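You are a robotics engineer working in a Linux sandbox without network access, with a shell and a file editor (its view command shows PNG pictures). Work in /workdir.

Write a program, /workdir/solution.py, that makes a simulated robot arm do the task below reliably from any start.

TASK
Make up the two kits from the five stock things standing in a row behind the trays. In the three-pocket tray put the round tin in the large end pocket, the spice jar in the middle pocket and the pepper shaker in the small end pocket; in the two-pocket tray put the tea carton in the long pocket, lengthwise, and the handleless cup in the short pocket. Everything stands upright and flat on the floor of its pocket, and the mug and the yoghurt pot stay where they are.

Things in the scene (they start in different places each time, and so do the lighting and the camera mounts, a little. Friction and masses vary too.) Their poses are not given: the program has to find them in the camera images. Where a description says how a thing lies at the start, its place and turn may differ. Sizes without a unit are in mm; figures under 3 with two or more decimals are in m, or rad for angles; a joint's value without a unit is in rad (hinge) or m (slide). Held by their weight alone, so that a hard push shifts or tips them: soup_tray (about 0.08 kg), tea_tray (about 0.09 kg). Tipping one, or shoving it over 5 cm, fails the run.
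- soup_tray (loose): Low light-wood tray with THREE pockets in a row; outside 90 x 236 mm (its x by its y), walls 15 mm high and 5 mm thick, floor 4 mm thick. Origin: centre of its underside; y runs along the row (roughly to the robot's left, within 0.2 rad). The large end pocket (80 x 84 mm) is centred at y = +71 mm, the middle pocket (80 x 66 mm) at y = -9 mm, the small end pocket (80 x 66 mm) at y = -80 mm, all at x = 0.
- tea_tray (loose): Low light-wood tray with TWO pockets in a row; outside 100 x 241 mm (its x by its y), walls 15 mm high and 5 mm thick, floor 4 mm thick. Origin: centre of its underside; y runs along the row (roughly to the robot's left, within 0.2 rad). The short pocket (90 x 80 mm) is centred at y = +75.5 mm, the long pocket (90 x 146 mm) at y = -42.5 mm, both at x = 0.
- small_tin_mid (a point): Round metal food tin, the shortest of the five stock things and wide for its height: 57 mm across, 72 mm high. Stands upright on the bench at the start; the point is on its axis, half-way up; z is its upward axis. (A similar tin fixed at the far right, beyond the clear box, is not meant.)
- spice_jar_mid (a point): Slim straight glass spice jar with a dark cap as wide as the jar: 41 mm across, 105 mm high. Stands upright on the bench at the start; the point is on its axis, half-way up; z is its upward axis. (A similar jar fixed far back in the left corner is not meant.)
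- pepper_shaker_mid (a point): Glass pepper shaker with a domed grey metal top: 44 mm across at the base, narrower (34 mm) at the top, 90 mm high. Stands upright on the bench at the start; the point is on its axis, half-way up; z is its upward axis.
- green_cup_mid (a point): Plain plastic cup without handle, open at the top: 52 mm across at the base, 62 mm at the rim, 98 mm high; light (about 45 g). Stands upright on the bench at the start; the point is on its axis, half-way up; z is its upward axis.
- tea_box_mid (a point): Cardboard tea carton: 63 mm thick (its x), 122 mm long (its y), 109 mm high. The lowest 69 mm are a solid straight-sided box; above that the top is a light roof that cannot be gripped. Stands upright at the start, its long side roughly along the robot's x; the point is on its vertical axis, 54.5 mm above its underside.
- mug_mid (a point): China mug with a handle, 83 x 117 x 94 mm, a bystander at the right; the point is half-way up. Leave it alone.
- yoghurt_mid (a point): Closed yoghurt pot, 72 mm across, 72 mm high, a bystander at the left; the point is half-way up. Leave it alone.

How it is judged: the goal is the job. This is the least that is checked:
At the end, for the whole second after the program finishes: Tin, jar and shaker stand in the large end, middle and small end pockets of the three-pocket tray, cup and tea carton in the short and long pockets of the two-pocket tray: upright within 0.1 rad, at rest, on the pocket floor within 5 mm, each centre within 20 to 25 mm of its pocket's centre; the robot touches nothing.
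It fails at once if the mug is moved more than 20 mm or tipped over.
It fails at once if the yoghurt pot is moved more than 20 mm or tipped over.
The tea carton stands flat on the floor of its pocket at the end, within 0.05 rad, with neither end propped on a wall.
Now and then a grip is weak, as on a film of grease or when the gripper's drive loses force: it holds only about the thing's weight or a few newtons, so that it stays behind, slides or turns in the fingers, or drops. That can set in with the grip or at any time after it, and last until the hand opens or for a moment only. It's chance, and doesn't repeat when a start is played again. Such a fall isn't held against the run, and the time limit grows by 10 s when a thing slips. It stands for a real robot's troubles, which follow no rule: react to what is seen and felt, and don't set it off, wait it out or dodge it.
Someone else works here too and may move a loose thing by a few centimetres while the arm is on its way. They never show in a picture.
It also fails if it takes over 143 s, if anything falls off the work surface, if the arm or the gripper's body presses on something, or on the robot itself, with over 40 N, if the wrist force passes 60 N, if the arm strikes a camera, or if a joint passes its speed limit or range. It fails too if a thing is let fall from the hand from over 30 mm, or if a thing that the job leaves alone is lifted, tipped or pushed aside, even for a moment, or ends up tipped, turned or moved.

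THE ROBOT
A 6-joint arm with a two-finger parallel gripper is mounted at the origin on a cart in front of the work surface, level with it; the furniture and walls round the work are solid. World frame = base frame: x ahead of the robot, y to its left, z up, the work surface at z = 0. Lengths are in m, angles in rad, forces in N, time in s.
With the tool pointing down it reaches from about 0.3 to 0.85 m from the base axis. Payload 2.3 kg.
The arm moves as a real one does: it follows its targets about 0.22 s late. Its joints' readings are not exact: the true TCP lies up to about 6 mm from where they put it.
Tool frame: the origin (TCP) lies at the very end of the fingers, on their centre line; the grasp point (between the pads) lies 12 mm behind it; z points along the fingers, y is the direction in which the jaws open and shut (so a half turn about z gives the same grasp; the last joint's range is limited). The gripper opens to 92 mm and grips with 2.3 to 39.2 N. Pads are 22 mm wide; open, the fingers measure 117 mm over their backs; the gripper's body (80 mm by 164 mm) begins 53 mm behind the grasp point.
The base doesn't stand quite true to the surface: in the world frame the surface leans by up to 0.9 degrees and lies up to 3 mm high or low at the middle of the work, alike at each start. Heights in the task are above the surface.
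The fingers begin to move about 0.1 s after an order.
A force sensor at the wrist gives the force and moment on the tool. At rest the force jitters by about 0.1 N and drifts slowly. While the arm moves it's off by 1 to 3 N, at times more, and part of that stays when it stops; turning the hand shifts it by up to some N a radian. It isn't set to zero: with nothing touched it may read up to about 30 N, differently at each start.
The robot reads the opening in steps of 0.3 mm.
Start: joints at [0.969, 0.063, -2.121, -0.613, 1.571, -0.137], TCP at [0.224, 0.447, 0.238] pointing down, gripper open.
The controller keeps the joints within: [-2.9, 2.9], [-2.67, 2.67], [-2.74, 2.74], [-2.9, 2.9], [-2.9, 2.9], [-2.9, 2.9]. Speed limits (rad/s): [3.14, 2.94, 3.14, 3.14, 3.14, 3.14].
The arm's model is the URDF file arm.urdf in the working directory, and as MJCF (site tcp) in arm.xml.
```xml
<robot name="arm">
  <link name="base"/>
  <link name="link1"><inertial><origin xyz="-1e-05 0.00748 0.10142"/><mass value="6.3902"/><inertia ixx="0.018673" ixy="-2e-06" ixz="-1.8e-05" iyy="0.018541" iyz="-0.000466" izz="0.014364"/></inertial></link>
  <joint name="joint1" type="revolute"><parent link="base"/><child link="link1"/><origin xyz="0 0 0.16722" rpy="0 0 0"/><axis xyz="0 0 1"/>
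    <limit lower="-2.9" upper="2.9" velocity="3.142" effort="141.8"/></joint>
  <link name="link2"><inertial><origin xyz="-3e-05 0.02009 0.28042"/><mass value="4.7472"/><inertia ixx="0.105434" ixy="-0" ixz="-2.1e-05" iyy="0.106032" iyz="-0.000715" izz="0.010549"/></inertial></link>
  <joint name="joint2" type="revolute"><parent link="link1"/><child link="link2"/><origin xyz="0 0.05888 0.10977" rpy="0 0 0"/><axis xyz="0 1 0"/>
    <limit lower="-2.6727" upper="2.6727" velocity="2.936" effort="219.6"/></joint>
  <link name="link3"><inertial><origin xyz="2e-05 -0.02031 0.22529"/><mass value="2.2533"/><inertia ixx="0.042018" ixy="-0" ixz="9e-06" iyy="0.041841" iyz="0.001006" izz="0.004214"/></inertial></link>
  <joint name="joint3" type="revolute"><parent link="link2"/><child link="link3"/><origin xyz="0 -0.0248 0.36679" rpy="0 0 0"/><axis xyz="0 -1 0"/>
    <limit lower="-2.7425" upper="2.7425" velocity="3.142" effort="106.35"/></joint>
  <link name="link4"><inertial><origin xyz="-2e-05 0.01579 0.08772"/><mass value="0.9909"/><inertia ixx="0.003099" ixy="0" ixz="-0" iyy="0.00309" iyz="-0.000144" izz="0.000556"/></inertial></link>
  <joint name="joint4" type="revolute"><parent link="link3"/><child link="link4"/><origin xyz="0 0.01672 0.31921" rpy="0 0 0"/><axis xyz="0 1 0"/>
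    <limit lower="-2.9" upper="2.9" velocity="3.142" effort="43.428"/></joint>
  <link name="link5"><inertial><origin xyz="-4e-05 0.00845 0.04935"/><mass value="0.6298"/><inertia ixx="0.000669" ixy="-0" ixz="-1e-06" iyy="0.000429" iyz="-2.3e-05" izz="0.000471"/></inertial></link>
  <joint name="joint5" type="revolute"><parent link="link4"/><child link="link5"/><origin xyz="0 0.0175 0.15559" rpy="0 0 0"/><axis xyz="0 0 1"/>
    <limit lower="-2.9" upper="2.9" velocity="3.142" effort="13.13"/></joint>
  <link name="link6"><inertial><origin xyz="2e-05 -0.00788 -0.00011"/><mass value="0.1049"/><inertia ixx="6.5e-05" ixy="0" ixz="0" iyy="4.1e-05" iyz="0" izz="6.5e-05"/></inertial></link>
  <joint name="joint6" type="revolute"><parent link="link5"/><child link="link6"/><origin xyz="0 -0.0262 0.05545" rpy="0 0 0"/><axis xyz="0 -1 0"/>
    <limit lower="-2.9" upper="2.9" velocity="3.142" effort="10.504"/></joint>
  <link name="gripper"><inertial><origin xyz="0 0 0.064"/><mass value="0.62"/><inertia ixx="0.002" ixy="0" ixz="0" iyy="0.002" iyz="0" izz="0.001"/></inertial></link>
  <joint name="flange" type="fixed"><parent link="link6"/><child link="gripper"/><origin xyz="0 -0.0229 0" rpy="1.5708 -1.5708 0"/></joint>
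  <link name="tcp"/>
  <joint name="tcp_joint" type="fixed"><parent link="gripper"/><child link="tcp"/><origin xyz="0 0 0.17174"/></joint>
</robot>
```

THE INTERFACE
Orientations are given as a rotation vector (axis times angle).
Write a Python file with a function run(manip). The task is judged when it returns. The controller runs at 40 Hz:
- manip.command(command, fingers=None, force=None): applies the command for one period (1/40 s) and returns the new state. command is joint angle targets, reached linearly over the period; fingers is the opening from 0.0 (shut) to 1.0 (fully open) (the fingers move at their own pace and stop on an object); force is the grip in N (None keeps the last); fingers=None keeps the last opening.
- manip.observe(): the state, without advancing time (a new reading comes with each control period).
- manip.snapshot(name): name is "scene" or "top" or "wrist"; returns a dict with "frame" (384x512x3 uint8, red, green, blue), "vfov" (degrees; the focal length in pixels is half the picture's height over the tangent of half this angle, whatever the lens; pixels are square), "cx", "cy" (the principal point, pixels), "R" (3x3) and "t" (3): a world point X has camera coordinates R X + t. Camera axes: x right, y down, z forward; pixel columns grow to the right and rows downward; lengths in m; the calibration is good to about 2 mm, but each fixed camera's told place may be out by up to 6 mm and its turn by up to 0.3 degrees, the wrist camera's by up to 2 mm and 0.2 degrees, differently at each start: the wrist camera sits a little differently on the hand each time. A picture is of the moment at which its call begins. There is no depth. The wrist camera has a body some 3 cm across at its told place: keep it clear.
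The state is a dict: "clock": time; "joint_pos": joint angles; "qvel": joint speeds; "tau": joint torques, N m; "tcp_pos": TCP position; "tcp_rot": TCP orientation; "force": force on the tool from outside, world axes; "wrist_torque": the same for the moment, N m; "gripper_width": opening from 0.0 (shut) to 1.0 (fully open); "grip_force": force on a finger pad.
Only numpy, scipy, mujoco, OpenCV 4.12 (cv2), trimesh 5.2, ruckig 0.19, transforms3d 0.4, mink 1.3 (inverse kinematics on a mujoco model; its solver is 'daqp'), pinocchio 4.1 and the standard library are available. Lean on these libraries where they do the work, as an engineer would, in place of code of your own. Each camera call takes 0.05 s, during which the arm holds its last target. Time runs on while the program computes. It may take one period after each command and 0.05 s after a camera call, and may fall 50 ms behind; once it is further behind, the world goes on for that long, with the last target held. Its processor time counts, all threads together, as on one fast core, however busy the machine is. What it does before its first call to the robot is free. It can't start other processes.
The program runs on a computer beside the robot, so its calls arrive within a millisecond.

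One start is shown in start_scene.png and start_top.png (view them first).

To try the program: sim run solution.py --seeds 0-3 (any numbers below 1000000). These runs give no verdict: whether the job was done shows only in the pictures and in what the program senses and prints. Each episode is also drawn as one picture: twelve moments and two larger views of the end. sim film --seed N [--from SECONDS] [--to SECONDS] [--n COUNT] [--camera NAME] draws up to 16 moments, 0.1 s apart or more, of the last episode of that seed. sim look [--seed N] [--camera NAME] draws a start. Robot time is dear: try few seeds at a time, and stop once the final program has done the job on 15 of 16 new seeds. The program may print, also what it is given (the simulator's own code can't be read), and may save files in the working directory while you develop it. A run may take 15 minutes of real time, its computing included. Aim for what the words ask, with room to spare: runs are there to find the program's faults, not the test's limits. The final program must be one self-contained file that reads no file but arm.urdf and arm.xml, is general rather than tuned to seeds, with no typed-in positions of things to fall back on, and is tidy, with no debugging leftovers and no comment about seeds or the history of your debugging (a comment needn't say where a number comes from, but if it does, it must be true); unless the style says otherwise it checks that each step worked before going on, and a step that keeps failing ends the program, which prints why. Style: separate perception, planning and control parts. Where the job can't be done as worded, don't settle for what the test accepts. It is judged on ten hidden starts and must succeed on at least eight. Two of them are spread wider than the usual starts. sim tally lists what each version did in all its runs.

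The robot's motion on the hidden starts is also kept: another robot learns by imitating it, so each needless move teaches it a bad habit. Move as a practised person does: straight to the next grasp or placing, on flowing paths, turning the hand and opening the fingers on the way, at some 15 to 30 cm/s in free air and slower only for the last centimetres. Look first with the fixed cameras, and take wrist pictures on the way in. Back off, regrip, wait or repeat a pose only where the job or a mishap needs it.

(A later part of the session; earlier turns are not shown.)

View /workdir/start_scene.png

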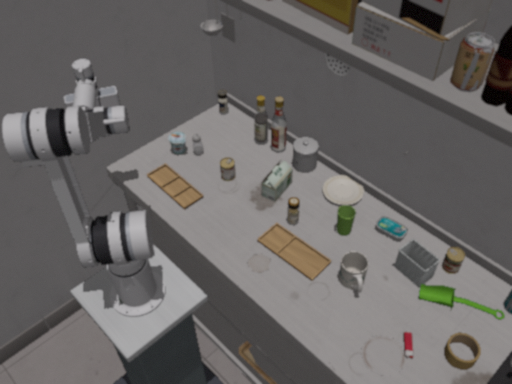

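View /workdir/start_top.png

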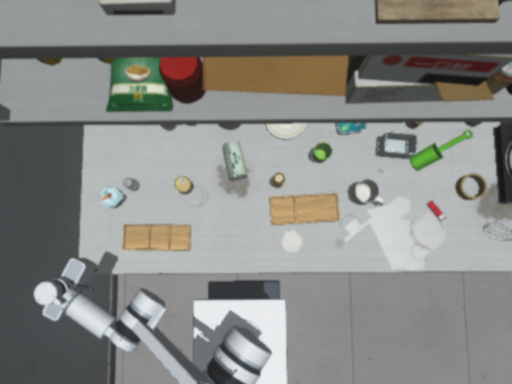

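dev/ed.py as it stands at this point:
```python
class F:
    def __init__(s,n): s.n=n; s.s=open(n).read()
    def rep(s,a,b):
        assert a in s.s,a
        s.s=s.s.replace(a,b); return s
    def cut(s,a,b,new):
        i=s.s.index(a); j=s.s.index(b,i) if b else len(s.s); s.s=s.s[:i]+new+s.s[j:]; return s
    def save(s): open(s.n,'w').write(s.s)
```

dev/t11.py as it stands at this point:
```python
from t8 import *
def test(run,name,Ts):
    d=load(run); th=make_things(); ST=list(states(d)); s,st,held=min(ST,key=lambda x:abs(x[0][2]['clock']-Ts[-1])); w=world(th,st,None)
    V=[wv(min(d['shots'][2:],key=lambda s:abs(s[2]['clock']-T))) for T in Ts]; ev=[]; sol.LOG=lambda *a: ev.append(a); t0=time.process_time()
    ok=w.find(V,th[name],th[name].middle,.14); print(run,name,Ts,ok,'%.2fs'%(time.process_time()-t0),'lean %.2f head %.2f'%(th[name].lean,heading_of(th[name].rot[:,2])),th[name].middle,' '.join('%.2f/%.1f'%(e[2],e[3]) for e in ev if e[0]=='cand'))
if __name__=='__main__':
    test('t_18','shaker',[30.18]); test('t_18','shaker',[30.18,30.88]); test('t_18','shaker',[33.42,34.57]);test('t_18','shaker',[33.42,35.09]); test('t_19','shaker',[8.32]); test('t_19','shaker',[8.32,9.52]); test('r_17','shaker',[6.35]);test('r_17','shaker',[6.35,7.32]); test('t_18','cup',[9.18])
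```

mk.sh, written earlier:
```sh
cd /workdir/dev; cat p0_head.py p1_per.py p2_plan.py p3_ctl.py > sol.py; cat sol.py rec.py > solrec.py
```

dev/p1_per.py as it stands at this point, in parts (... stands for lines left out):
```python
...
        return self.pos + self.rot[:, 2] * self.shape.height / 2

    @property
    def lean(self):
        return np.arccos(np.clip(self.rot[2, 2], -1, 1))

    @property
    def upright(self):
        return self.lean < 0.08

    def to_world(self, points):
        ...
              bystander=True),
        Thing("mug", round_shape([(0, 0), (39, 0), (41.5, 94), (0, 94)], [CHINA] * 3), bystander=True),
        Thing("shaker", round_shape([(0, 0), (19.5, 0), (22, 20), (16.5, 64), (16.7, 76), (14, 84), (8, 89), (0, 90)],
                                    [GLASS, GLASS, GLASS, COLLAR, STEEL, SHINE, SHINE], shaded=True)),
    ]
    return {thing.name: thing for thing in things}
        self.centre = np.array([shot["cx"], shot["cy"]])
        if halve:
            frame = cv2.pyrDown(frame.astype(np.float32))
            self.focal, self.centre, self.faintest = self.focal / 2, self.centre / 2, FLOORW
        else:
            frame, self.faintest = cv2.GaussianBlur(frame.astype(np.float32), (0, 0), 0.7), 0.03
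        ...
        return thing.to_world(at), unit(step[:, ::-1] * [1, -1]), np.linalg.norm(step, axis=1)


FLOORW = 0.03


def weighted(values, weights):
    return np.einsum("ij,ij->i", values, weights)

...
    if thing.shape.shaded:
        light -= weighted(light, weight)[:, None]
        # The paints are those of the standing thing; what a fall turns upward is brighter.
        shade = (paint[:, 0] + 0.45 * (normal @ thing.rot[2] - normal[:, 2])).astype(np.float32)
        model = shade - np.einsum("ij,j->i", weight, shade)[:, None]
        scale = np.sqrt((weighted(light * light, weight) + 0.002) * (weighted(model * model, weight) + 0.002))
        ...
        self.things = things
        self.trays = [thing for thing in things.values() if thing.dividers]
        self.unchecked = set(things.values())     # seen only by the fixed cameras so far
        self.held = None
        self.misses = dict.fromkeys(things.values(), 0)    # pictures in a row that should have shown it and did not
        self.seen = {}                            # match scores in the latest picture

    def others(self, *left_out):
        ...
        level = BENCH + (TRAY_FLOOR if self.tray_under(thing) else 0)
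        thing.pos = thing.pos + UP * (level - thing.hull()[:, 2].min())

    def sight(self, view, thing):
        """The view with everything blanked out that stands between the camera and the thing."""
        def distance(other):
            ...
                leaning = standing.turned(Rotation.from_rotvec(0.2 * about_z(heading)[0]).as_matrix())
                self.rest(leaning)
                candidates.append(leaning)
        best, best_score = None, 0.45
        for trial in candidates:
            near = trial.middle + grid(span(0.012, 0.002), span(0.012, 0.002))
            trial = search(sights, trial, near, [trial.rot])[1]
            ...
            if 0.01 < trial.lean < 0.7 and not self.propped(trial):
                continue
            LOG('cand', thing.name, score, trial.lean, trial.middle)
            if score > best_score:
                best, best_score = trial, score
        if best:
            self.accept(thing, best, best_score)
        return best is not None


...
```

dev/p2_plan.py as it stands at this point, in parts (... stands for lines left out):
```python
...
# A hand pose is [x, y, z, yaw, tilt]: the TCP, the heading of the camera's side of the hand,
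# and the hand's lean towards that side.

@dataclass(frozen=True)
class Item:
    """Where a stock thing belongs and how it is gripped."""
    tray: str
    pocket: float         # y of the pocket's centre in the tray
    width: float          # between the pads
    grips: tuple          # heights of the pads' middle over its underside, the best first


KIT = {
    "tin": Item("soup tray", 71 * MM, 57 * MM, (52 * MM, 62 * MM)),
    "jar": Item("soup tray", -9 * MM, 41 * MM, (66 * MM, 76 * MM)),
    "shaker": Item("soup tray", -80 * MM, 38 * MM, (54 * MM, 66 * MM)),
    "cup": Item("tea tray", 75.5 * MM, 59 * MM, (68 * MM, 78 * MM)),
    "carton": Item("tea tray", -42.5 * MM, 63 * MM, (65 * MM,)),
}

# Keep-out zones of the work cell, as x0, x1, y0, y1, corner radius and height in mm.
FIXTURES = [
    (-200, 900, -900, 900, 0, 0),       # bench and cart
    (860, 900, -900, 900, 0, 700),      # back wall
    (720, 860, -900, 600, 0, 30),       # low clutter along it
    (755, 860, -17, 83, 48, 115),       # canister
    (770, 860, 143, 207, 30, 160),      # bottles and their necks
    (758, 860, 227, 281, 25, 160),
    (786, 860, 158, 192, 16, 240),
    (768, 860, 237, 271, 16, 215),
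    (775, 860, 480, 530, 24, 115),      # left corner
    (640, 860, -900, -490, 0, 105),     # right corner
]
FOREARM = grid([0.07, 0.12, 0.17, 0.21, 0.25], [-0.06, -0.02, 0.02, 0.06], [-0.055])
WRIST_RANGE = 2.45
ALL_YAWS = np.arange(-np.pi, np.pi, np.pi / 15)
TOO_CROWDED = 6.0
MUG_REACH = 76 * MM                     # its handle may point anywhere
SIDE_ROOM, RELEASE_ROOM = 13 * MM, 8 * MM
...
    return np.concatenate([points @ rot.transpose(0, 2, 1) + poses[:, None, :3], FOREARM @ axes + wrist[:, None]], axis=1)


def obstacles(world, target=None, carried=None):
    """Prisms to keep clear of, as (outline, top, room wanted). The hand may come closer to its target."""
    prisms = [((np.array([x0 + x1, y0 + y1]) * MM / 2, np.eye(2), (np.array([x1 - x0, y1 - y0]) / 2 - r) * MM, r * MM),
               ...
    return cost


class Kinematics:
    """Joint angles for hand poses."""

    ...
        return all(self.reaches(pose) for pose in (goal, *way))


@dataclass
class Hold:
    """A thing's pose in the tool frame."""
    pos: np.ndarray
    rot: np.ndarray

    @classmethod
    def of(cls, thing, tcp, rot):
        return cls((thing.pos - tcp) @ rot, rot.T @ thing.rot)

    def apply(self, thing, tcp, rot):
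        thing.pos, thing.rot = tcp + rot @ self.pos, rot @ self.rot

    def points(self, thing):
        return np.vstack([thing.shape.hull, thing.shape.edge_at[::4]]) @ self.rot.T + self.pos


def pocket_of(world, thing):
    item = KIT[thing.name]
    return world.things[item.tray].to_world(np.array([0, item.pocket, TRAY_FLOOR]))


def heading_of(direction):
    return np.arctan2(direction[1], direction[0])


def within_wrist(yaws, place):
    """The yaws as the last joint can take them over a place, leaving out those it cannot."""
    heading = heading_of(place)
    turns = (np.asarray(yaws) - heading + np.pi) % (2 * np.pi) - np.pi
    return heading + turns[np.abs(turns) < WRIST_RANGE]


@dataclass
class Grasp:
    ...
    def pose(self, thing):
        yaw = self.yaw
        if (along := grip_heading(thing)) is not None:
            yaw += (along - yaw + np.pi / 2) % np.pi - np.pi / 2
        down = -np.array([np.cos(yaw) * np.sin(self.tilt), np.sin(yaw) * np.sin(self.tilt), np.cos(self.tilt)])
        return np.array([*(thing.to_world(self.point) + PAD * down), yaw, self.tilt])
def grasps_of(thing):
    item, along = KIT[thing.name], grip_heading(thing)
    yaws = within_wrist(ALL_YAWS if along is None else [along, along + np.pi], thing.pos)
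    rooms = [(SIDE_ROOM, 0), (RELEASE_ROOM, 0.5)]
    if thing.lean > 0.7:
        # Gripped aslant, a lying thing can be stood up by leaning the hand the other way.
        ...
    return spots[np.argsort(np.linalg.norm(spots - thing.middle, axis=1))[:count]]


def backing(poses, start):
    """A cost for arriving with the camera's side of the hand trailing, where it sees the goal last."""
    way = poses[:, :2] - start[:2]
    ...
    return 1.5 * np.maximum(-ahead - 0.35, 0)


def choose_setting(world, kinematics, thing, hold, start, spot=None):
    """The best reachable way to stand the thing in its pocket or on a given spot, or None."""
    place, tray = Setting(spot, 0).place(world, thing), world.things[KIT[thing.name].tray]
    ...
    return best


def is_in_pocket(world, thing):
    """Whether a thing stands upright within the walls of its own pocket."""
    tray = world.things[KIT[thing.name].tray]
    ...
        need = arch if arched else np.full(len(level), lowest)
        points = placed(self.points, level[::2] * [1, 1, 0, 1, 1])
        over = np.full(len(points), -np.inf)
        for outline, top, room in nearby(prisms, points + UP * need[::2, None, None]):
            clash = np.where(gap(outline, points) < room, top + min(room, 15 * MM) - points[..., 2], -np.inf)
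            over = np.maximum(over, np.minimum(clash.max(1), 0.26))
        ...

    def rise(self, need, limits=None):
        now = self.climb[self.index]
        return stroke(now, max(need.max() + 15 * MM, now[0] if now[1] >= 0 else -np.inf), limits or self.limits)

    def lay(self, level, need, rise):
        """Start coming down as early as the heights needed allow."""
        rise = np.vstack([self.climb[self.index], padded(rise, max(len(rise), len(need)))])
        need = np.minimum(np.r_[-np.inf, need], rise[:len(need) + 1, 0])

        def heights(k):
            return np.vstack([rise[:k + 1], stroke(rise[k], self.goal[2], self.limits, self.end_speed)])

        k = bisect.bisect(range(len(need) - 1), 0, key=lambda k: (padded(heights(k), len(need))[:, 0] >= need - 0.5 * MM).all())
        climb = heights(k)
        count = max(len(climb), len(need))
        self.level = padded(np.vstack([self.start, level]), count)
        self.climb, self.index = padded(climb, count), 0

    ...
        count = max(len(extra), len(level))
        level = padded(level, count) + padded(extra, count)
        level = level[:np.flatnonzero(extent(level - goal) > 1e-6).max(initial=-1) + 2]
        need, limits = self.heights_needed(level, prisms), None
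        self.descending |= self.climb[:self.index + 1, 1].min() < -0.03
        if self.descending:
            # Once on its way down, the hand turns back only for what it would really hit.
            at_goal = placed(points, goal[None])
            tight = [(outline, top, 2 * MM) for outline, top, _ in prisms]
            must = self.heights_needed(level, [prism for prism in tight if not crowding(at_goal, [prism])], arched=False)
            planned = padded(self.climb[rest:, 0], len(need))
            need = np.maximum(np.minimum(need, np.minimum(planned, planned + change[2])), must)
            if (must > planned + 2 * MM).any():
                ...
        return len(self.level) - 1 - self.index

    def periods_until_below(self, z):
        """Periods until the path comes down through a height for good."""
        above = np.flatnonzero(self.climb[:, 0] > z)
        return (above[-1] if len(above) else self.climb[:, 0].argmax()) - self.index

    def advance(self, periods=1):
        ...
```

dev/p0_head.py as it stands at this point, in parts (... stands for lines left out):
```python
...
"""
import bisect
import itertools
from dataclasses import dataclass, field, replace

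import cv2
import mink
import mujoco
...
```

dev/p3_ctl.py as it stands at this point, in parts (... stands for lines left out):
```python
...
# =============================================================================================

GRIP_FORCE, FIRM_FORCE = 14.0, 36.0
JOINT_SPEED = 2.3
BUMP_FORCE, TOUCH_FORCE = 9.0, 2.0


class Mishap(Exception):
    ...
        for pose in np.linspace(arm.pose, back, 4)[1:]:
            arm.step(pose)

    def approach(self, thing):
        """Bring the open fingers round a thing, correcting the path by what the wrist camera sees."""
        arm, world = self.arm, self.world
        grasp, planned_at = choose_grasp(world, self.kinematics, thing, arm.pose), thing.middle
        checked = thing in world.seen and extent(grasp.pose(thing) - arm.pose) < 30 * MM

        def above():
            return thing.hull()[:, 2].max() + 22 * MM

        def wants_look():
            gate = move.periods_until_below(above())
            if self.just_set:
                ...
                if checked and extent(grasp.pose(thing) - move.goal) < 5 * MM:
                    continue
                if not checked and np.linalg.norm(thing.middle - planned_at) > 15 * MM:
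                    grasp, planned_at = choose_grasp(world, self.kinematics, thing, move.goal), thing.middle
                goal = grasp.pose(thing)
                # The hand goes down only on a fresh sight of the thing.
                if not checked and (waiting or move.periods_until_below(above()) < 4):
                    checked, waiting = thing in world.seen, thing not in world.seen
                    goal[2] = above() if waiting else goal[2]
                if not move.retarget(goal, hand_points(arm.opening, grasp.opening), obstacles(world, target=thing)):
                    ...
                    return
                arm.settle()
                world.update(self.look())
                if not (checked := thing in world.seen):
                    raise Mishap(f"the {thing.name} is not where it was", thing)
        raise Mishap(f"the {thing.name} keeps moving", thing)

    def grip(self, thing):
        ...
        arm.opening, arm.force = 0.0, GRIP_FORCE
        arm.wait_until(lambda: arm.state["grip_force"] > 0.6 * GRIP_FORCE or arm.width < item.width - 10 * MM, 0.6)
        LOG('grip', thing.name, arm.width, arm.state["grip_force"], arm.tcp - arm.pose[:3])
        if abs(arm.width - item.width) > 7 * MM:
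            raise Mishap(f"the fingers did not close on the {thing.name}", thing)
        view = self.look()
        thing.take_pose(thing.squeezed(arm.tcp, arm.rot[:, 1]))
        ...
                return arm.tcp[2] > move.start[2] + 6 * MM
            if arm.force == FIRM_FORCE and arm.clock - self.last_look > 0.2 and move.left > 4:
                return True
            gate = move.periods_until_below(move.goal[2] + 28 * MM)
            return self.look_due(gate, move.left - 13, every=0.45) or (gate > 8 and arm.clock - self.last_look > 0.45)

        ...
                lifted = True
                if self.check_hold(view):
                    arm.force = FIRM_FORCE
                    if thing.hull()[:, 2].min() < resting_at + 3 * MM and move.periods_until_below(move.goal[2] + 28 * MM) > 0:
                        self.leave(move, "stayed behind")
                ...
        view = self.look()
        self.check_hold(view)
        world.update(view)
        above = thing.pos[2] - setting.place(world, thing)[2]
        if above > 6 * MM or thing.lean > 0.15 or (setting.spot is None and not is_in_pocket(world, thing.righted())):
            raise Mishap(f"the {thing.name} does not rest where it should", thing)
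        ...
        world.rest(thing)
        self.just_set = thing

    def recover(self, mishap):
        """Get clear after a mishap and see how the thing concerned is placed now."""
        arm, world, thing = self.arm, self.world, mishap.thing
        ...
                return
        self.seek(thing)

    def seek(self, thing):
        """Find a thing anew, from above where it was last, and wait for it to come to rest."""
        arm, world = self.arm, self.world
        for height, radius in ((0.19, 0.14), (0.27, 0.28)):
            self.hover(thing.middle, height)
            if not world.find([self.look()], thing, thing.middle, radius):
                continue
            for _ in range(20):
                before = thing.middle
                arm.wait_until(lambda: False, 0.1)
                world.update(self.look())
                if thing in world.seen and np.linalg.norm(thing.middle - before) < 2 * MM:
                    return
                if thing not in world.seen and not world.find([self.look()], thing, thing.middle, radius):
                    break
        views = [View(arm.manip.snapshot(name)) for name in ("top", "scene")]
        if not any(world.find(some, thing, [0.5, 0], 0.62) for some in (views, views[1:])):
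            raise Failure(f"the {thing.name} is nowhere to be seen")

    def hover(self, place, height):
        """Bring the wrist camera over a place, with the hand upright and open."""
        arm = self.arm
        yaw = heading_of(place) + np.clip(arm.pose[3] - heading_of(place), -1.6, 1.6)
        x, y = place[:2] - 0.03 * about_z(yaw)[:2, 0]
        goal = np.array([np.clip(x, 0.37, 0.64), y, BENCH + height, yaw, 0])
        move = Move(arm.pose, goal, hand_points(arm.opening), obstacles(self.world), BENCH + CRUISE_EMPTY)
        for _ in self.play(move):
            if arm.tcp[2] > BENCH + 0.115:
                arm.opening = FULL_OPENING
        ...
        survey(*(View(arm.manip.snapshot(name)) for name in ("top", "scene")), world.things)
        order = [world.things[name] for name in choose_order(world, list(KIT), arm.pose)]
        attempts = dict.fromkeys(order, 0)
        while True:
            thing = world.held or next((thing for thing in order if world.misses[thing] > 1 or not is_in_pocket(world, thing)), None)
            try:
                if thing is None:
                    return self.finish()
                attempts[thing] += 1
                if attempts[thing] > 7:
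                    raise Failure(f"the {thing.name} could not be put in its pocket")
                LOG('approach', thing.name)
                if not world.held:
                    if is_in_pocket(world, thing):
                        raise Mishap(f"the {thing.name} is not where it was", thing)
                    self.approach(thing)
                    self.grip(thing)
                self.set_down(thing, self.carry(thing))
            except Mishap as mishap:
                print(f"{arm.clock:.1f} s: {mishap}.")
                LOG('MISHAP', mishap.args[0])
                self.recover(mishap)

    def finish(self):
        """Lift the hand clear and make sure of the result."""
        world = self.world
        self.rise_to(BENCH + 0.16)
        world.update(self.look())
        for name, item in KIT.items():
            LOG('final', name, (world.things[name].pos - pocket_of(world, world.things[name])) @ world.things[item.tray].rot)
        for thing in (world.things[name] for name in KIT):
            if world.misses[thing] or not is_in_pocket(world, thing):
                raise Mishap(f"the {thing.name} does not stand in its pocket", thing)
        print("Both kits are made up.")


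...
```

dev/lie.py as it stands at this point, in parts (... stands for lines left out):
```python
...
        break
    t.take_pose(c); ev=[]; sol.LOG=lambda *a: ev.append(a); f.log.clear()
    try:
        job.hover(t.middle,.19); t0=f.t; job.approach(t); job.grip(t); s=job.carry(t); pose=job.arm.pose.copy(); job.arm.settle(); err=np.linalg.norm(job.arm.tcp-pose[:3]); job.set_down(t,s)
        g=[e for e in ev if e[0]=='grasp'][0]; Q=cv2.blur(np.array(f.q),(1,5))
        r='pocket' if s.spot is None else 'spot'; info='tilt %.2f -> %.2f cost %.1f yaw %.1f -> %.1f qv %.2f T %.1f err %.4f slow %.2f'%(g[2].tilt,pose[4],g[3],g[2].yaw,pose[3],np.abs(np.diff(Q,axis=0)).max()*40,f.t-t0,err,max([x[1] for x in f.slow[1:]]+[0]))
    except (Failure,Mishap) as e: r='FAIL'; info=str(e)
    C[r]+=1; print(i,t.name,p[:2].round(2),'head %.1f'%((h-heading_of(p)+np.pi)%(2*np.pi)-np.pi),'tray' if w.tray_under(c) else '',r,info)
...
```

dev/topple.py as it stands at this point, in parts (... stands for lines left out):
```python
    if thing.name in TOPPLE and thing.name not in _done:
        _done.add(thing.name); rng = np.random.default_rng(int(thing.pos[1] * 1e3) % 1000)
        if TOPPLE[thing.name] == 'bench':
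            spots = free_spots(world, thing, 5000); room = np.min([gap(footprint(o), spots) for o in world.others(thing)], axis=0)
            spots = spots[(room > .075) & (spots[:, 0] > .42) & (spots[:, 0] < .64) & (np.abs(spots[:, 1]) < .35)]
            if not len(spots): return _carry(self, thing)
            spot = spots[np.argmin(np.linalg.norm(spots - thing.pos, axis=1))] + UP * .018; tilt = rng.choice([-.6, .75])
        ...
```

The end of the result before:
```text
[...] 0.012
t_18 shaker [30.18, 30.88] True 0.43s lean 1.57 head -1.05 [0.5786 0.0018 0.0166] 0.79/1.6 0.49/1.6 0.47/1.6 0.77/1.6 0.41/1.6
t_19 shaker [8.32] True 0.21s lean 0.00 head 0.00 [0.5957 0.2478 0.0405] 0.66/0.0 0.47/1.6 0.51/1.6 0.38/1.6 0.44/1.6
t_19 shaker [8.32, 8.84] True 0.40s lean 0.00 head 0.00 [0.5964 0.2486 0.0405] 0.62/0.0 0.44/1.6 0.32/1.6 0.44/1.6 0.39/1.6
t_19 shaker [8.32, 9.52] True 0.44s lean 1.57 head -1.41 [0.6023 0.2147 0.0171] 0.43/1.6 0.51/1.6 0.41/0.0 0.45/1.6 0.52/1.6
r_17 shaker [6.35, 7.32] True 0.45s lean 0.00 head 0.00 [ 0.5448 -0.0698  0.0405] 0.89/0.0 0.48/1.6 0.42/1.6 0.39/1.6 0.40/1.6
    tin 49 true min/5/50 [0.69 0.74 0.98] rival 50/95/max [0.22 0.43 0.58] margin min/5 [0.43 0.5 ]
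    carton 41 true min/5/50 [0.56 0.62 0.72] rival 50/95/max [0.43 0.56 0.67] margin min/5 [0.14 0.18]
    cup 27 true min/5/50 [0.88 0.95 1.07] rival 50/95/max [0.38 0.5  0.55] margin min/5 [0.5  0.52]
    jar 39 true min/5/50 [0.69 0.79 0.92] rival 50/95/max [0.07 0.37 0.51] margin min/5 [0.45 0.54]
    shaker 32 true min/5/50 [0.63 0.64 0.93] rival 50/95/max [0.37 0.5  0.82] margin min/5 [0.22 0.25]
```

```bash
cd /workdir/dev; export OPENBLAS_NUM_THREADS=1; python - <<'E'
from ed import F
f=F('p1_per.py')
f.rep("self.centre / 2, FLOORW","self.centre / 2, 0.013").rep("FLOORW = 0.03\n\n\n","")
f.rep("thing.rot[2] - normal[:, 2]))","thing.rot[2] - np.maximum(normal[:, 2], 0)))")
f.rep("[GLASS, GLASS, GLASS, COLLAR","[COLLAR, GLASS, GLASS, COLLAR")
f.rep("        self.held = None\n","        self.held = None\n        self.refuted = []                         # copies of things at poses where they turned out not to be\n")
f.rep("            if score > best_score:\n                best, best_score = trial, score\n        if best:\n            self.accept(thing, best, best_score)\n        return","""            score -= 0.2 * sum(old.name == thing.name and np.linalg.norm(old.hull() - trial.hull(), axis=1).min() < 10 * MM
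                               and old.rot[:, 2] @ trial.rot[:, 2] > 0.9 for old in self.refuted)
            if score > best_score:
                best, best_score = trial, score
        if best:
            self.accept(thing, best, best_score)
        return""")
f.rep("np.linalg.norm(old.hull() - trial.hull(), axis=1).min() < 10 * MM","np.linalg.norm(old.middle - trial.middle) < 20 * MM")
f.rep("best, best_score = None, 0.45\n        for trial in candidates","best, best_score = None, 0.4\n        for trial in candidates")
f.rep("""    def sight(self,""","""    def sight(self,""")
f.save()

f=F('p2_plan.py')
f.cut("def obstacles(","class Kinematics",'''class Prism(NamedTuple):
    """An upright solid to keep clear of."""
    outline: tuple
    top: float
    room: float               # the clearance wanted
    solid: bool = True        # False where something only might be

    def clearance(self, points):
        return np.maximum(gap(self.outline, points), 1.3 * (points[..., 2] - self.top)).min(-1)


def obstacles(world, target=None, carried=None):
    """Everything the hand must keep clear of; it may come closer to its target than to the rest."""
    prisms = [Prism((np.array([x0 + x1, y0 + y1]) * MM / 2, np.eye(2), (np.array([x1 - x0, y1 - y0]) / 2 - r) * MM, r * MM),
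                    BENCH + top * MM, 14 * MM if top else 6 * MM) for x0, x1, y0, y1, r, top in FIXTURES]
    for thing in world.others(carried):
        outline, top = footprint(thing), thing.hull()[:, 2].max()
        if thing.dividers:
            prisms += [Prism(wall, top, 6 * MM) for wall in walls(thing)]
        elif thing is not target or thing.upright:
            prisms.append(Prism(outline, top, 7 * MM if thing is target else 16 * MM, solid=thing is not target))
        if thing.name == "mug":
            prisms.append(Prism((*outline[:3], MUG_REACH), top - 10 * MM, 4 * MM, solid=False))
    return prisms


def nearby(prisms, points):
    """The prisms that come near a cloud of points."""
    low, high = points.reshape(-1, 3).min(0), points.reshape(-1, 3).max(0)
    middle, radius = (low + high) / 2, np.linalg.norm((high - low)[:2]) / 2
    return [prism for prism in prisms if prism.top + prism.room > low[2] and gap(prism.outline, middle) < radius + prism.room]


def crowding(points, prisms):
    """For each set of points, a cost that grows as it comes closer to anything than is wanted; infinite on a hit."""
    cost = np.zeros(len(points))
    for prism in nearby(prisms, points):
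        clear = prism.clearance(points)
        cost += (np.maximum(prism.room - np.maximum(clear, -10 * MM), 0) / (8 * MM)) ** 2
        if prism.solid:
            cost += np.select([clear < -2 * MM, clear < 2 * MM], [np.inf, 3.0])
    return cost


''')
f.rep("for outline, top, room in nearby(prisms, points + UP","for outline, top, room, _ in nearby(prisms, points + UP")
f.rep("""            tight = [(outline, top, 2 * MM) for outline, top, _ in prisms]
            must = self.heights_needed(level, [prism for prism in tight if not crowding(at_goal, [prism])], arched=False)
""","""            tight = [prism._replace(room=2 * MM) for prism in prisms if prism.clearance(at_goal[0]) > 2 * MM]
            must = self.heights_needed(level, tight, arched=False)
""")
f.rep("        need, limits = self.heights_needed(level, prisms), None\n","        need, limits = self.heights_needed(level, prisms), BRAKING if change[2] > 3 * MM else None\n")
f.cut("        rise = np.vstack([self.climb[self.index], padded","        def heights(k)",'''        rise = np.vstack([self.climb[self.index], padded(rise, max(len(rise), len(need)))])
        need = np.minimum(padded(np.r_[-np.inf, need, self.goal[2]], len(rise)), rise[:, 0])

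''')
f.rep("""        count = max(len(climb), len(need))
""","""        count = max(len(climb), len(level) + 1)
""")
f.rep("range(len(need) - 1), 0,","range(len(rise) - 1), 0,")
f.rep("""        return stroke(now, max(need.max() + 15 * MM, now[0]""","""        return stroke(now, max(need.max() + 15 * MM, self.goal[2], now[0]""")
f.rep("""        \"\"\"Periods until the path comes down through a height for good.\"\"\"
        above = np.flatnonzero(self.climb[:, 0] > z)
""","""        \"\"\"Periods until the path comes down so far that it could only just stop at a height.\"\"\"
        above = np.flatnonzero(self.climb[:, 0] + 0.16 * np.minimum(self.climb[:, 1], 0) > z)
""")
f.rep("rooms = [(SIDE_ROOM, 0), (RELEASE_ROOM, 0.5)]","rooms = [(SIDE_ROOM, 0), (RELEASE_ROOM, 0.5), (5 * MM, 1.5)]")
f.cut("@dataclass\nclass Setting","def backing(",'''@dataclass
class Setting:
    """A way to put the held thing down: in its pocket or, for a better grip, on a spot of the bench."""
    spot: np.ndarray | None = None
    lying: bool = False
    yaw: float = 0.0
    cost: float = 0.0

    def place(self, world, thing):
        return pocket_of(world, thing) if self.spot is None else np.array([*self.spot[:2], BENCH])

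    def pose(self, world, thing, hold):
        pose = np.array([0, 0, 0, self.yaw, -hold.lean])
        if self.lying:
            pose[4] += np.sign(hold.lean) * np.pi / 2
            hull = (thing.shape.hull @ hold.rot.T + hold.pos) @ hand_rotation(pose).T
            pose[:3] = self.place(world, thing) - [*hull[:, :2].mean(0), hull[:, 2].min()]
            return pose
        if self.spot is None and not thing.is_round:
            row = heading_of(world.things[KIT[thing.name].tray].rot[:, 1])
            pose[3] += half_turn(row - heading_of(hand_rotation(pose) @ hold.rot[:, 1]))
        pose[:3] = self.place(world, thing) - hand_rotation(pose) @ hold.pos
        return pose


def free_spots(world, thing, room, count=8):
    """Some spots of the bench near a thing, with a given room all round."""
    spots = grid(np.arange(0.34, 0.66, 0.03), np.arange(-0.42, 0.44, 0.03))
    clear = np.min([gap(footprint(other), spots) for other in world.others(thing)], axis=0)
    spots = spots[(clear > room) & (np.hypot(*spots.T[:2]) > 0.4)]
    return spots[np.argsort(np.linalg.norm(spots - thing.middle, axis=1))[:4 * count:4]]


''')
f.cut("def choose_setting(","def is_in_pocket(",'''def choose_setting(world, kinematics, thing, hold, start, kind):
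    """The best reachable yaw for a kind of setting, or None."""
    place, tray = kind.place(world, thing), world.things[KIT[thing.name].tray]
    yaws = ALL_YAWS if thing.is_round or kind.spot is not None else heading_of(tray.rot[:, 1]) + np.array([0, np.pi])
    settings = [replace(kind, yaw=yaw) for yaw in within_wrist(yaws, place)]
    poses = np.array([setting.pose(world, thing, hold) for setting in settings])
    hand, prisms = hand_points(KIT[thing.name].width + 2 * RELEASE_ROOM), obstacles(world, carried=thing)
    costs = crowding(placed(hand, poses), prisms) + 0.5 * np.abs(poses[:, 3] - start[3]) + backing(poses, start)
    if kind.spot is None:
        # The camera should look along the tray rather than off its end.
        costs += 12 * np.maximum(np.c_[np.cos(poses[:, 3]), np.sin(poses[:, 3])] @ (place - tray.pos)[:2], 0)
    if kind.lying:
        # Next time the hand must have room to lean over the thing's top.
        aslant = poses * [1, 1, 1, 1, 0] + [0, 0, 8 * MM, 0, 0.75 * np.sign(hold.lean)]
        costs += crowding(placed(hand, aslant), prisms)
    return next((replace(settings[k], cost=kind.cost + costs[k]) for k in np.argsort(costs)
                 if costs[k] < TOO_CROWDED and kinematics.can_go(start, poses[k])), None)


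def choose_destination(world, kinematics, thing, hold, start):
    """The pocket if the hand can stand the thing there as it holds it, else the bench; None if neither."""
    kinds = [Setting()]
    if abs(hold.lean) > 0.1:
        kinds += [Setting(spot, cost=5) for spot in free_spots(world, thing, np.abs(thing.shape.hull[:, :2]).max() + 22 * MM)]
    if thing.lean > 0.7:
        kinds += [Setting(spot, lying=True, cost=14) for spot in free_spots(world, thing, 80 * MM)]
    return next(filter(None, (choose_setting(world, kinematics, thing, hold, start, kind) for kind in kinds)), None)


def choose_grasp(world, kinematics, thing, start):
    """The grasp that leaves most room, at the thing and where it goes, for the least turning; None if there is none."""
    grasps, prisms = grasps_of(thing), obstacles(world, target=thing)
    poses = np.array([grasp.pose(thing) for grasp in grasps])
    costs = np.array([grasp.cost for grasp in grasps]) + 0.4 * np.abs(poses[:, 3] - start[3]) + backing(poses, start)
    for opening in {grasp.opening for grasp in grasps}:
        these = np.array([grasp.opening == opening for grasp in grasps])
        costs[these] += crowding(placed(hand_points(opening), poses[these]), prisms)
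    if not thing.upright:
        behind_tips = ((poses[:, None, :3] - thing.hull()) @ hand_rotation(poses))[..., 2].max(1)
        costs += np.where(behind_tips > 64 * MM, np.inf, 400 * np.maximum(behind_tips - 58 * MM, 0))
        # The hand's lean is best shared between taking the thing up and standing it down.
        axis = hand_rotation(poses).transpose(0, 2, 1) @ thing.rot[:, 2]
        costs += 2 * np.arctan2(axis[:, 0], -axis[:, 2]) ** 2 + 2 * poses[:, 4] ** 2
    best_cost, best, tried = np.inf, None, set()
    for k in np.argsort(costs):
        if costs[k] >= best_cost or len(tried) >= (3 if best_cost < TOO_CROWDED else 8):
            break
        if (attitude := tuple(poses[k, 3:])) not in tried and kinematics.can_go(start, poses[k]):
            tried.add(attitude)
            hold = Hold.of(thing, poses[k, :3], hand_rotation(poses[k]))
            setting = choose_destination(world, kinematics, thing, hold, poses[k])
            if setting and costs[k] + setting.cost < best_cost and not (thing.upright and setting.spot is not None):
                best_cost, best = costs[k] + setting.cost, grasps[k]
    LOG('grasp', thing.name, best, best_cost)
    return best


''')
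f.rep("""    def apply(self, thing, tcp, rot):""","""    @property
    def lean(self):
        \"\"\"The angle from the hand's axis to the thing's, towards the camera.\"\"\"
        return np.arctan2(self.rot[0, 2], -self.rot[2, 2])

    def apply(self, thing, tcp, rot):""")
f.rep("def within_wrist(",'''def half_turn(angle):
    """The smallest turn that equals an angle but for half turns."""
    return (angle + np.pi / 2) % np.pi - np.pi / 2


def within_wrist(''')
f.rep("yaw += (along - yaw + np.pi / 2) % np.pi - np.pi / 2","yaw += half_turn(along - yaw)")
f.rep("TOO_CROWDED = 6.0","TOO_CROWDED = 8.0")
f.save()
F('p0_head.py').rep("field, replace\n","field, replace\nfrom typing import NamedTuple\n").save()

f=F('p3_ctl.py')
f.rep("    def approach(self, thing):","    def approach(self, thing, grasp):")
f.rep("        grasp, planned_at = choose_grasp(world, self.kinematics, thing, arm.pose), thing.middle\n","        planned_at = thing.middle\n")
f.rep("""                    grasp, planned_at = choose_grasp(world, self.kinematics, thing, move.goal), thing.middle
""","""                    grasp, planned_at = choose_grasp(world, self.kinematics, thing, move.goal), thing.middle
                    if grasp is None:
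                        self.stop(move)
                        raise Mishap(f"the {thing.name} has moved to where it cannot be gripped", thing, undisturbed=True)
""")
f.rep("max() + 22 * MM\n\n        def wants_look","max() + 12 * MM\n\n        def wants_look")
f.rep("move.goal[2] + 28 * MM","move.goal[2] + 16 * MM")
f.rep("""                if not (checked := thing in world.seen):
""","""                if not (checked := thing in world.seen):
                    world.refuted.append(replace(thing))
""")
f.rep("""        if abs(arm.width - item.width) > 7 * MM:
""","""        if abs(arm.width - item.width) > 8 * MM:
            self.world.refuted.append(replace(thing))
""")
f.cut("        above = thing.pos[2] - setting.place","    def recover(",'''        straight = setting.lying or thing.lean < 0.15
        if (thing.hull()[:, 2].min() > setting.place(world, thing)[2] + 6 * MM or not straight
                or (setting.spot is None and not is_in_pocket(world, thing.righted()))):
            raise Mishap(f"the {thing.name} does not rest where it should", thing)
        self.let_go()
        if not setting.lying:
            thing.take_pose(thing.righted())
            world.rest(thing)
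        self.just_set = thing if setting.spot is None else None

''')
f.cut("    def seek(self","    def hover(",'''    def seek(self, thing):
        """Find a thing anew: from two sides of where it was last, and failing that with the fixed cameras."""
        arm, world = self.arm, self.world
        for height, radius in ((0.18, 0.15), (0.27, 0.3), (0.18, 0.15)):
            views, nearer = [], np.sign((arm.tcp - thing.middle) @ arm.rot[:, 1]) or 1
            for side in (nearer, -nearer):
                self.hover(thing.middle, height, 0.055 * side)
                views.append(self.look())
            for trial in (views, views[1:]):
                if world.find(trial, thing, thing.middle, radius) and self.comes_to_rest(thing):
                    return
            if radius > 0.2:
                views = [View(arm.manip.snapshot(name)) for name in ("top", "scene")]
                world.find(views, thing, [0.5, 0], 0.62)
        raise Failure(f"the {thing.name} is nowhere to be seen")

    def comes_to_rest(self, thing):
        """Watch a thing that may still be rolling. False if it is lost from sight."""
        for _ in range(30):
            before = thing.middle
            self.world.update(self.look())
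            if thing not in self.world.seen or np.linalg.norm((thing.middle - before)[:2]) < 1.5 * MM:
                break
            self.arm.wait_until(lambda: False, 0.15)
        return thing in self.world.seen

''')
f.rep("def hover(self, place, height):","def hover(self, place, height, aside):").rep("over a place, with","over a place and a little to one side, with")
f.rep("place[:2] - 0.03 * about_z(yaw)[:2, 0]","place[:2] + (about_z(yaw) @ [-0.03, -aside, 0])[:2]").rep("np.clip(x, 0.37, 0.64), y,","np.clip(x, 0.37, 0.65), np.clip(y, -0.5, 0.5),")
f.cut("        while True:\n            thing = world.held or","    def finish(",'''        while True:
            pending = [thing for thing in order if world.misses[thing] > 1 or not is_in_pocket(world, thing)]
            try:
                if not pending and not world.held:
                    return self.finish()
                thing, grasp = (world.held, None) if world.held else self.next_of(pending)
                attempts[thing] += 1
                if attempts[thing] > MOST_ATTEMPTS:
                    raise Failure(f"the {thing.name} could not be put in its pocket")
                LOG('approach', thing.name)
                if not world.held:
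                    if grasp is None:
                        raise Mishap(f"the {thing.name} is no longer seen in its pocket", thing)
                    self.approach(thing, grasp)
                    self.grip(thing)
                self.set_down(thing, self.carry(thing))
            except Mishap as mishap:
                print(f"{arm.clock:.1f} s: {mishap}.")
                LOG('MISHAP', mishap.args[0])
                self.recover(mishap)

    def next_of(self, pending):
        """The first thing that can be dealt with now, and its grasp; no grasp if it must be looked for."""
        for thing in pending:
            if is_in_pocket(self.world, thing):
                return thing, None
            if grasp := choose_grasp(self.world, self.kinematics, thing, self.arm.pose):
                return thing, grasp
        raise Failure(f"there is no safe way to take the {pending[0].name} to its pocket")

''')
f.rep("JOINT_SPEED = 2.3\n","JOINT_SPEED = 2.3\nMOST_ATTEMPTS = 8\n")
f.save()
F('lie.py').rep("job.hover(t.middle,.19); t0=f.t; job.approach(t);","job.hover(t.middle,.19,.05); t0=f.t; job.approach(t,job.next_of([t])[1]);").rep("else 'spot'","else 'lying' if s.lying else 'spot'").save()
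F('topple.py').rep("spots = free_spots(world, thing, 5000);","spots = grid(np.arange(.42,.64,.02),np.arange(-.35,.35,.02));").rep("room > .075","room > .06").save()
E
sh mk.sh; python fake.py 0 3; python lie.py 0 40; python t11.py
```

```text
Both kits are made up.
0 T 30.4 qv 1.14 q3 -2.66 q6 0.78 slow [(0.1, 0.551), (8.23, 0.119), (14.3, 0.053)]
    tin(y0.2 t0.00 h52 o83 c0.7) cup(y-0.0 t0.00 h68 o85 c0.2) carton(y-0.4 t0.00 h65 o89 c1.1) shaker(y-1.3 t0.00 h54 o64 c0.8) jar(y0.2 t0.00 h66 o67 c0.3)
Both kits are made up.
1 T 31.2 qv 1.44 q3 -2.67 q6 2.42 slow [(0.1, 0.597), (2.45, 0.151), (26.42, 0.158)]
    jar(y0.8 t0.00 h66 o67 c0.5) tin(y-0.0 t0.00 h52 o83 c0.6) cup(y-0.8 t0.00 h68 o85 c0.5) carton(y0.5 t0.00 h65 o89 c0.7) shaker(y1.7 t0.00 h54 o64 c0.9)
Both kits are made up.
2 T 31.5 qv 1.01 q3 -2.60 q6 2.26 slow [(0.1, 0.587), (3.0, 0.12), (9.53, 0.153), (21.22, 0.129)]
    carton(y-0.0 t0.00 h65 o89 c1.8) tin(y-1.9 t0.00 h52 o83 c0.7) cup(y-1.9 t0.00 h68 o85 c0.0) jar(y-1.9 t0.00 h66 o67 c0.5) shaker(y-1.9 t0.00 h54 o64 c1.4)
20 jar [ 0.46 -0.14] head 2.3  pocket tilt 0.75 -> -0.82 cost 4.8 yaw 2.0 -> -1.5 qv 2.35 T 9.1 err 0.0012 slow 0.07
15 cup [ 0.58 -0.25] head 3.1  pocket tilt -0.45 -> 1.12 cost 4.9 yaw -0.4 -> -1.7 qv 1.64 T 8.2 err 0.0012 slow 0.00
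6 shaker [0.4  0.08] head 1.2  lying tilt 0.15 -> 0.15 cost 19.0 yaw 1.4 -> 1.5 qv 1.15 T 4.6 err 0.0012 slow 0.51
20 shaker [ 0.51 -0.06] head -0.4  pocket tilt 0.75 -> -0.82 cost 3.8 yaw -0.5 -> -0.0 qv 1.18 T 8.6 err 0.0028 slow 0.05
9 shaker [ 0.45 -0.16] head 1.1 tray pocket tilt 0.75 -> -0.82 cost 2.9 yaw 0.7 -> 0.6 qv 0.89 T 7.3 err 0.0028 slow 0.00
18 shaker [0.52 0.02] head 0.9  pocket tilt 0.90 -> -0.67 cost 3.2 yaw 0.9 -> 0.2 qv 1.02 T 8.5 err 0.0013 slow 0.05
20 jar [ 0.46 -0.05] head 0.3  pocket tilt 0.75 -> -0.82 cost 4.0 yaw 0.2 -> -1.5 qv 1.32 T 8.4 err 0.0012 slow 0.05
9 cup [0.59 0.01] head -1.0  pocket tilt -0.30 -> 1.27 cost 5.0 yaw 2.1 -> 1.9 qv 1.84 T 7.6 err 0.0012 slow 0.20
18 shaker [0.6  0.08] head -2.8  pocket tilt -0.60 -> 0.97 cost 6.5 yaw 0.5 -> 0.8 qv 2.01 T 8.7 err 0.0028 slow 0.23
9 jar [ 0.6  -0.06] head -2.7  pocket tilt -0.60 -> 0.97 cost 5.5 yaw 0.4 -> 0.2 qv 1.98 T 7.8 err 0.0013 slow 0.05
16 cup [ 0.68 -0.08] head 0.9  pocket tilt -0.45 -> 1.12 cost 8.9 yaw -2.3 -> 0.8 qv 1.48 T 11.1 err 0.0012 slow 0.37
18 tin [0.48 0.09] head 2.9  pocket tilt -0.60 -> 0.97 cost 4.1 yaw -0.0 -> -0.0 qv 2.54 T 7.8 err 0.0012 slow 0.08
14 cup [0.51 0.17] head -0.1  pocket tilt 0.45 -> -1.12 cost 4.7 yaw 0.2 -> -0.8 qv 1.24 T 7.9 err 0.0012 slow 0.14
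5 jar [0.57 0.07] head -0.0  spot tilt 0.75 -> -0.82 cost 8.5 yaw 0.1 -> -0.8 qv 1.23 T 7.6 err 0.0028 slow 0.29
21 tin [0.58 0.33] head -2.0  pocket tilt -0.60 -> 0.97 cost 3.9 yaw 1.6 -> 2.3 qv 0.78 T 7.6 err 0.0012 slow 0.10
6 cup [0.5  0.07] head -1.5 tray pocket tilt -0.75 -> 0.82 cost 4.4 yaw 1.8 -> 2.3 qv 1.46 T 7.7 err 0.0012 slow 0.00
10 jar [ 0.55 -0.07] head -0.7  pocket tilt 0.75 -> -0.82 cost 4.7 yaw -0.8 -> 1.0 qv 1.32 T 9.0 err 0.0028 slow 0.09
1 cup [ 0.54 -0.01] head -0.6  pocket tilt 0.75 -> -0.82 cost 4.5 yaw -0.6 -> -0.0 qv 1.37 T 8.8 err 0.0023 slow 0.05
1 shaker [ 0.42 -0.27] head 2.6 tray pocket tilt -0.45 -> 1.12 cost 8.4 yaw -1.1 -> -1.0 qv 1.59 T 8.4 err 0.0012 slow 0.17
2 tin [0.53 0.02] head -1.4  pocket tilt -0.75 -> 0.82 cost 4.4 yaw 1.7 -> 2.9 qv 1.17 T 8.3 err 0.0028 slow 0.06
22 tin [ 0.66 -0.1 ] head -2.6  pocket tilt -0.60 -> 0.97 cost 4.3 yaw 0.4 -> 1.3 qv 1.79 T 8.0 err 0.0028 slow 0.09
11 jar [0.41 0.13] head 0.1 tray pocket tilt 0.75 -> -0.82 cost 3.4 yaw 0.4 -> 1.3 qv 1.38 T 7.6 err 0.0028 slow 0.04
17 cup [0.67 0.15] head 1.5  pocket tilt 0.90 -> -0.67 cost 7.1 yaw 1.7 -> -0.8 qv 1.26 T 9.1 err 0.0028 slow 0.07
17 jar [0.41 0.1 ] head -3.0 tray FAIL there is no safe way to take the jar to its pocket
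17 cup [ 0.46 -0.03] head -0.1  pocket tilt 0.75 -> -0.82 cost 4.2 yaw -0.2 -> -1.0 qv 1.47 T 8.0 err 0.0012 slow 0.06
14 cup [ 0.63 -0.09] head -2.5  pocket tilt -0.30 -> 1.27 cost 5.1 yaw 0.5 -> 1.3 qv 1.75 T 8.2 err 0.0026 slow 0.28
3 shaker [0.6  0.03] head -2.2  lying tilt -0.60 -> -0.60 cost 36.1 yaw -2.1 -> -0.0 qv 1.55 T 9.0 err 0.0012 slow 0.32
6 jar [0.66 0.26] head -2.4  pocket tilt -0.60 -> 0.97 cost 3.9 yaw 1.1 -> -0.8 qv 1.07 T 7.9 err 0.0012 slow 0.07
6 shaker [ 0.64 -0.11] head 2.3  pocket tilt -0.45 -> 1.12 cost 5.8 yaw -1.0 -> -0.0 qv 1.38 T 8.6 err 0.0028 slow 0.11
2 cup [0.53 0.08] head 1.2  pocket tilt 0.60 -> -0.97 cost 4.5 yaw 1.3 -> -1.0 qv 1.35 T 8.2 err 0.0028 slow 0.06
7 jar [ 0.53 -0.21] head -1.4  pocket tilt -0.75 -> 0.82 cost 5.9 yaw 1.4 -> -0.0 qv 1.02 T 8.1 err 0.0013 slow 0.06
9 cup [ 0.61 -0.26] head 2.9  pocket tilt -0.45 -> 1.12 cost 5.6 yaw -0.6 -> 1.0 qv 1.42 T 9.9 err 0.0023 slow 0.27
15 shaker [ 0.52 -0.17] head -0.4 tray lying tilt -0.30 -> -0.30 cost 23.5 yaw -0.7 -> -0.0 qv 2.01 T 5.6 err 0.0012 slow 0.20
17 jar [ 0.49 -0.02] head 1.5  lying tilt -0.30 -> -0.30 cost 22.1 yaw 1.4 -> 1.5 qv 0.85 T 3.8 err 0.0012 slow 0.36
4 jar [0.47 0.11] head -0.3  pocket tilt 0.30 -> -1.27 cost 7.1 yaw -0.1 -> 1.9 qv 2.00 T 8.2 err 0.0012 slow 0.22
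14 cup [ 0.55 -0.08] head 2.9  pocket tilt -0.45 -> 1.12 cost 5.5 yaw -0.4 -> 1.3 qv 1.81 T 9.1 err 0.0023 slow 0.24
8 cup [ 0.62 -0.1 ] head -2.0  lying tilt 0.15 -> 0.15 cost 22.0 yaw 1.0 -> 1.0 qv 0.78 T 4.1 err 0.0028 slow 0.40
8 tin [0.55 0.15] head 2.3  pocket tilt -0.60 -> 0.97 cost 4.5 yaw -0.6 -> -0.4 qv 1.26 T 8.3 err 0.0012 slow 0.08
6 tin [0.49 0.13] head -0.4 tray pocket tilt 0.90 -> -0.67 cost 3.3 yaw -0.1 -> -0.2 qv 1.23 T 8.0 err 0.0028 slow 0.00
21 cup [ 0.43 -0.09] head -1.7 tray pocket tilt -0.30 -> 1.27 cost 4.9 yaw 1.2 -> 1.0 qv 1.03 T 6.6 err 0.0012 slow 0.07
Counter({'pocket': 33, 'lying': 5, 'spot': 1, 'FAIL': 1})
t_18 shaker [30.18] True 0.21s lean 1.57 head -1.06 [0.5777 0.0027 0.017 ] 0.74/1.6 0.48/1.6 0.39/1.6 0.44/1.6 0.48/1.6
t_18 shaker [30.18, 30.88] True 0.38s lean 1.57 head -1.05 [0.5786 0.0018 0.0166] 0.81/1.6 0.52/1.6 0.79/1.6 0.40/1.6 0.32/1.6
t_18 shaker [33.42, 34.57] True 0.44s lean 1.57 head -1.05 [0.5781 0.0024 0.0167] 0.85/1.6 0.51/1.6 0.75/1.6 0.49/1.6 0.47/0.0
t_18 shaker [33.42, 35.09] True 0.40s lean 1.57 head -1.06 [0.578  0.0027 0.0167] 0.86/1.6 0.55/1.6 0.44/1.6 0.43/1.6 0.35/1.6
t_19 shaker [8.32] True 0.18s lean 1.58 head -1.39 [0.6012 0.2141 0.0174] 0.83/1.6 0.66/0.0 0.54/1.6 0.47/1.6 0.51/1.6
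t_19 shaker [8.32, 9.52] True 0.38s lean 1.56 head -1.39 [0.6016 0.2141 0.0167] 0.83/1.6 0.72/1.6 0.46/1.6 0.50/1.6 0.41/0.0
r_17 shaker [6.35] True 0.23s lean 0.00 head 0.00 [ 0.5418 -0.0713  0.0405] 0.96/0.0 0.72/1.6 0.60/1.6 0.42/1.6 0.39/1.6
r_17 shaker [6.35, 7.32] True 0.46s lean 0.00 head 0.00 [ 0.5456 -0.0696  0.0405] 0.88/0.0 0.48/1.6 0.40/1.6 0.39/1.6 0.37/1.6
t_18 cup [9.18] True 0.19s lean 1.56 head 1.63 [0.6847 0.3937 0.0241] 1.07/1.6 0.85/1.6 0.82/1.6 1.06/1.5 0.83/1.5
```

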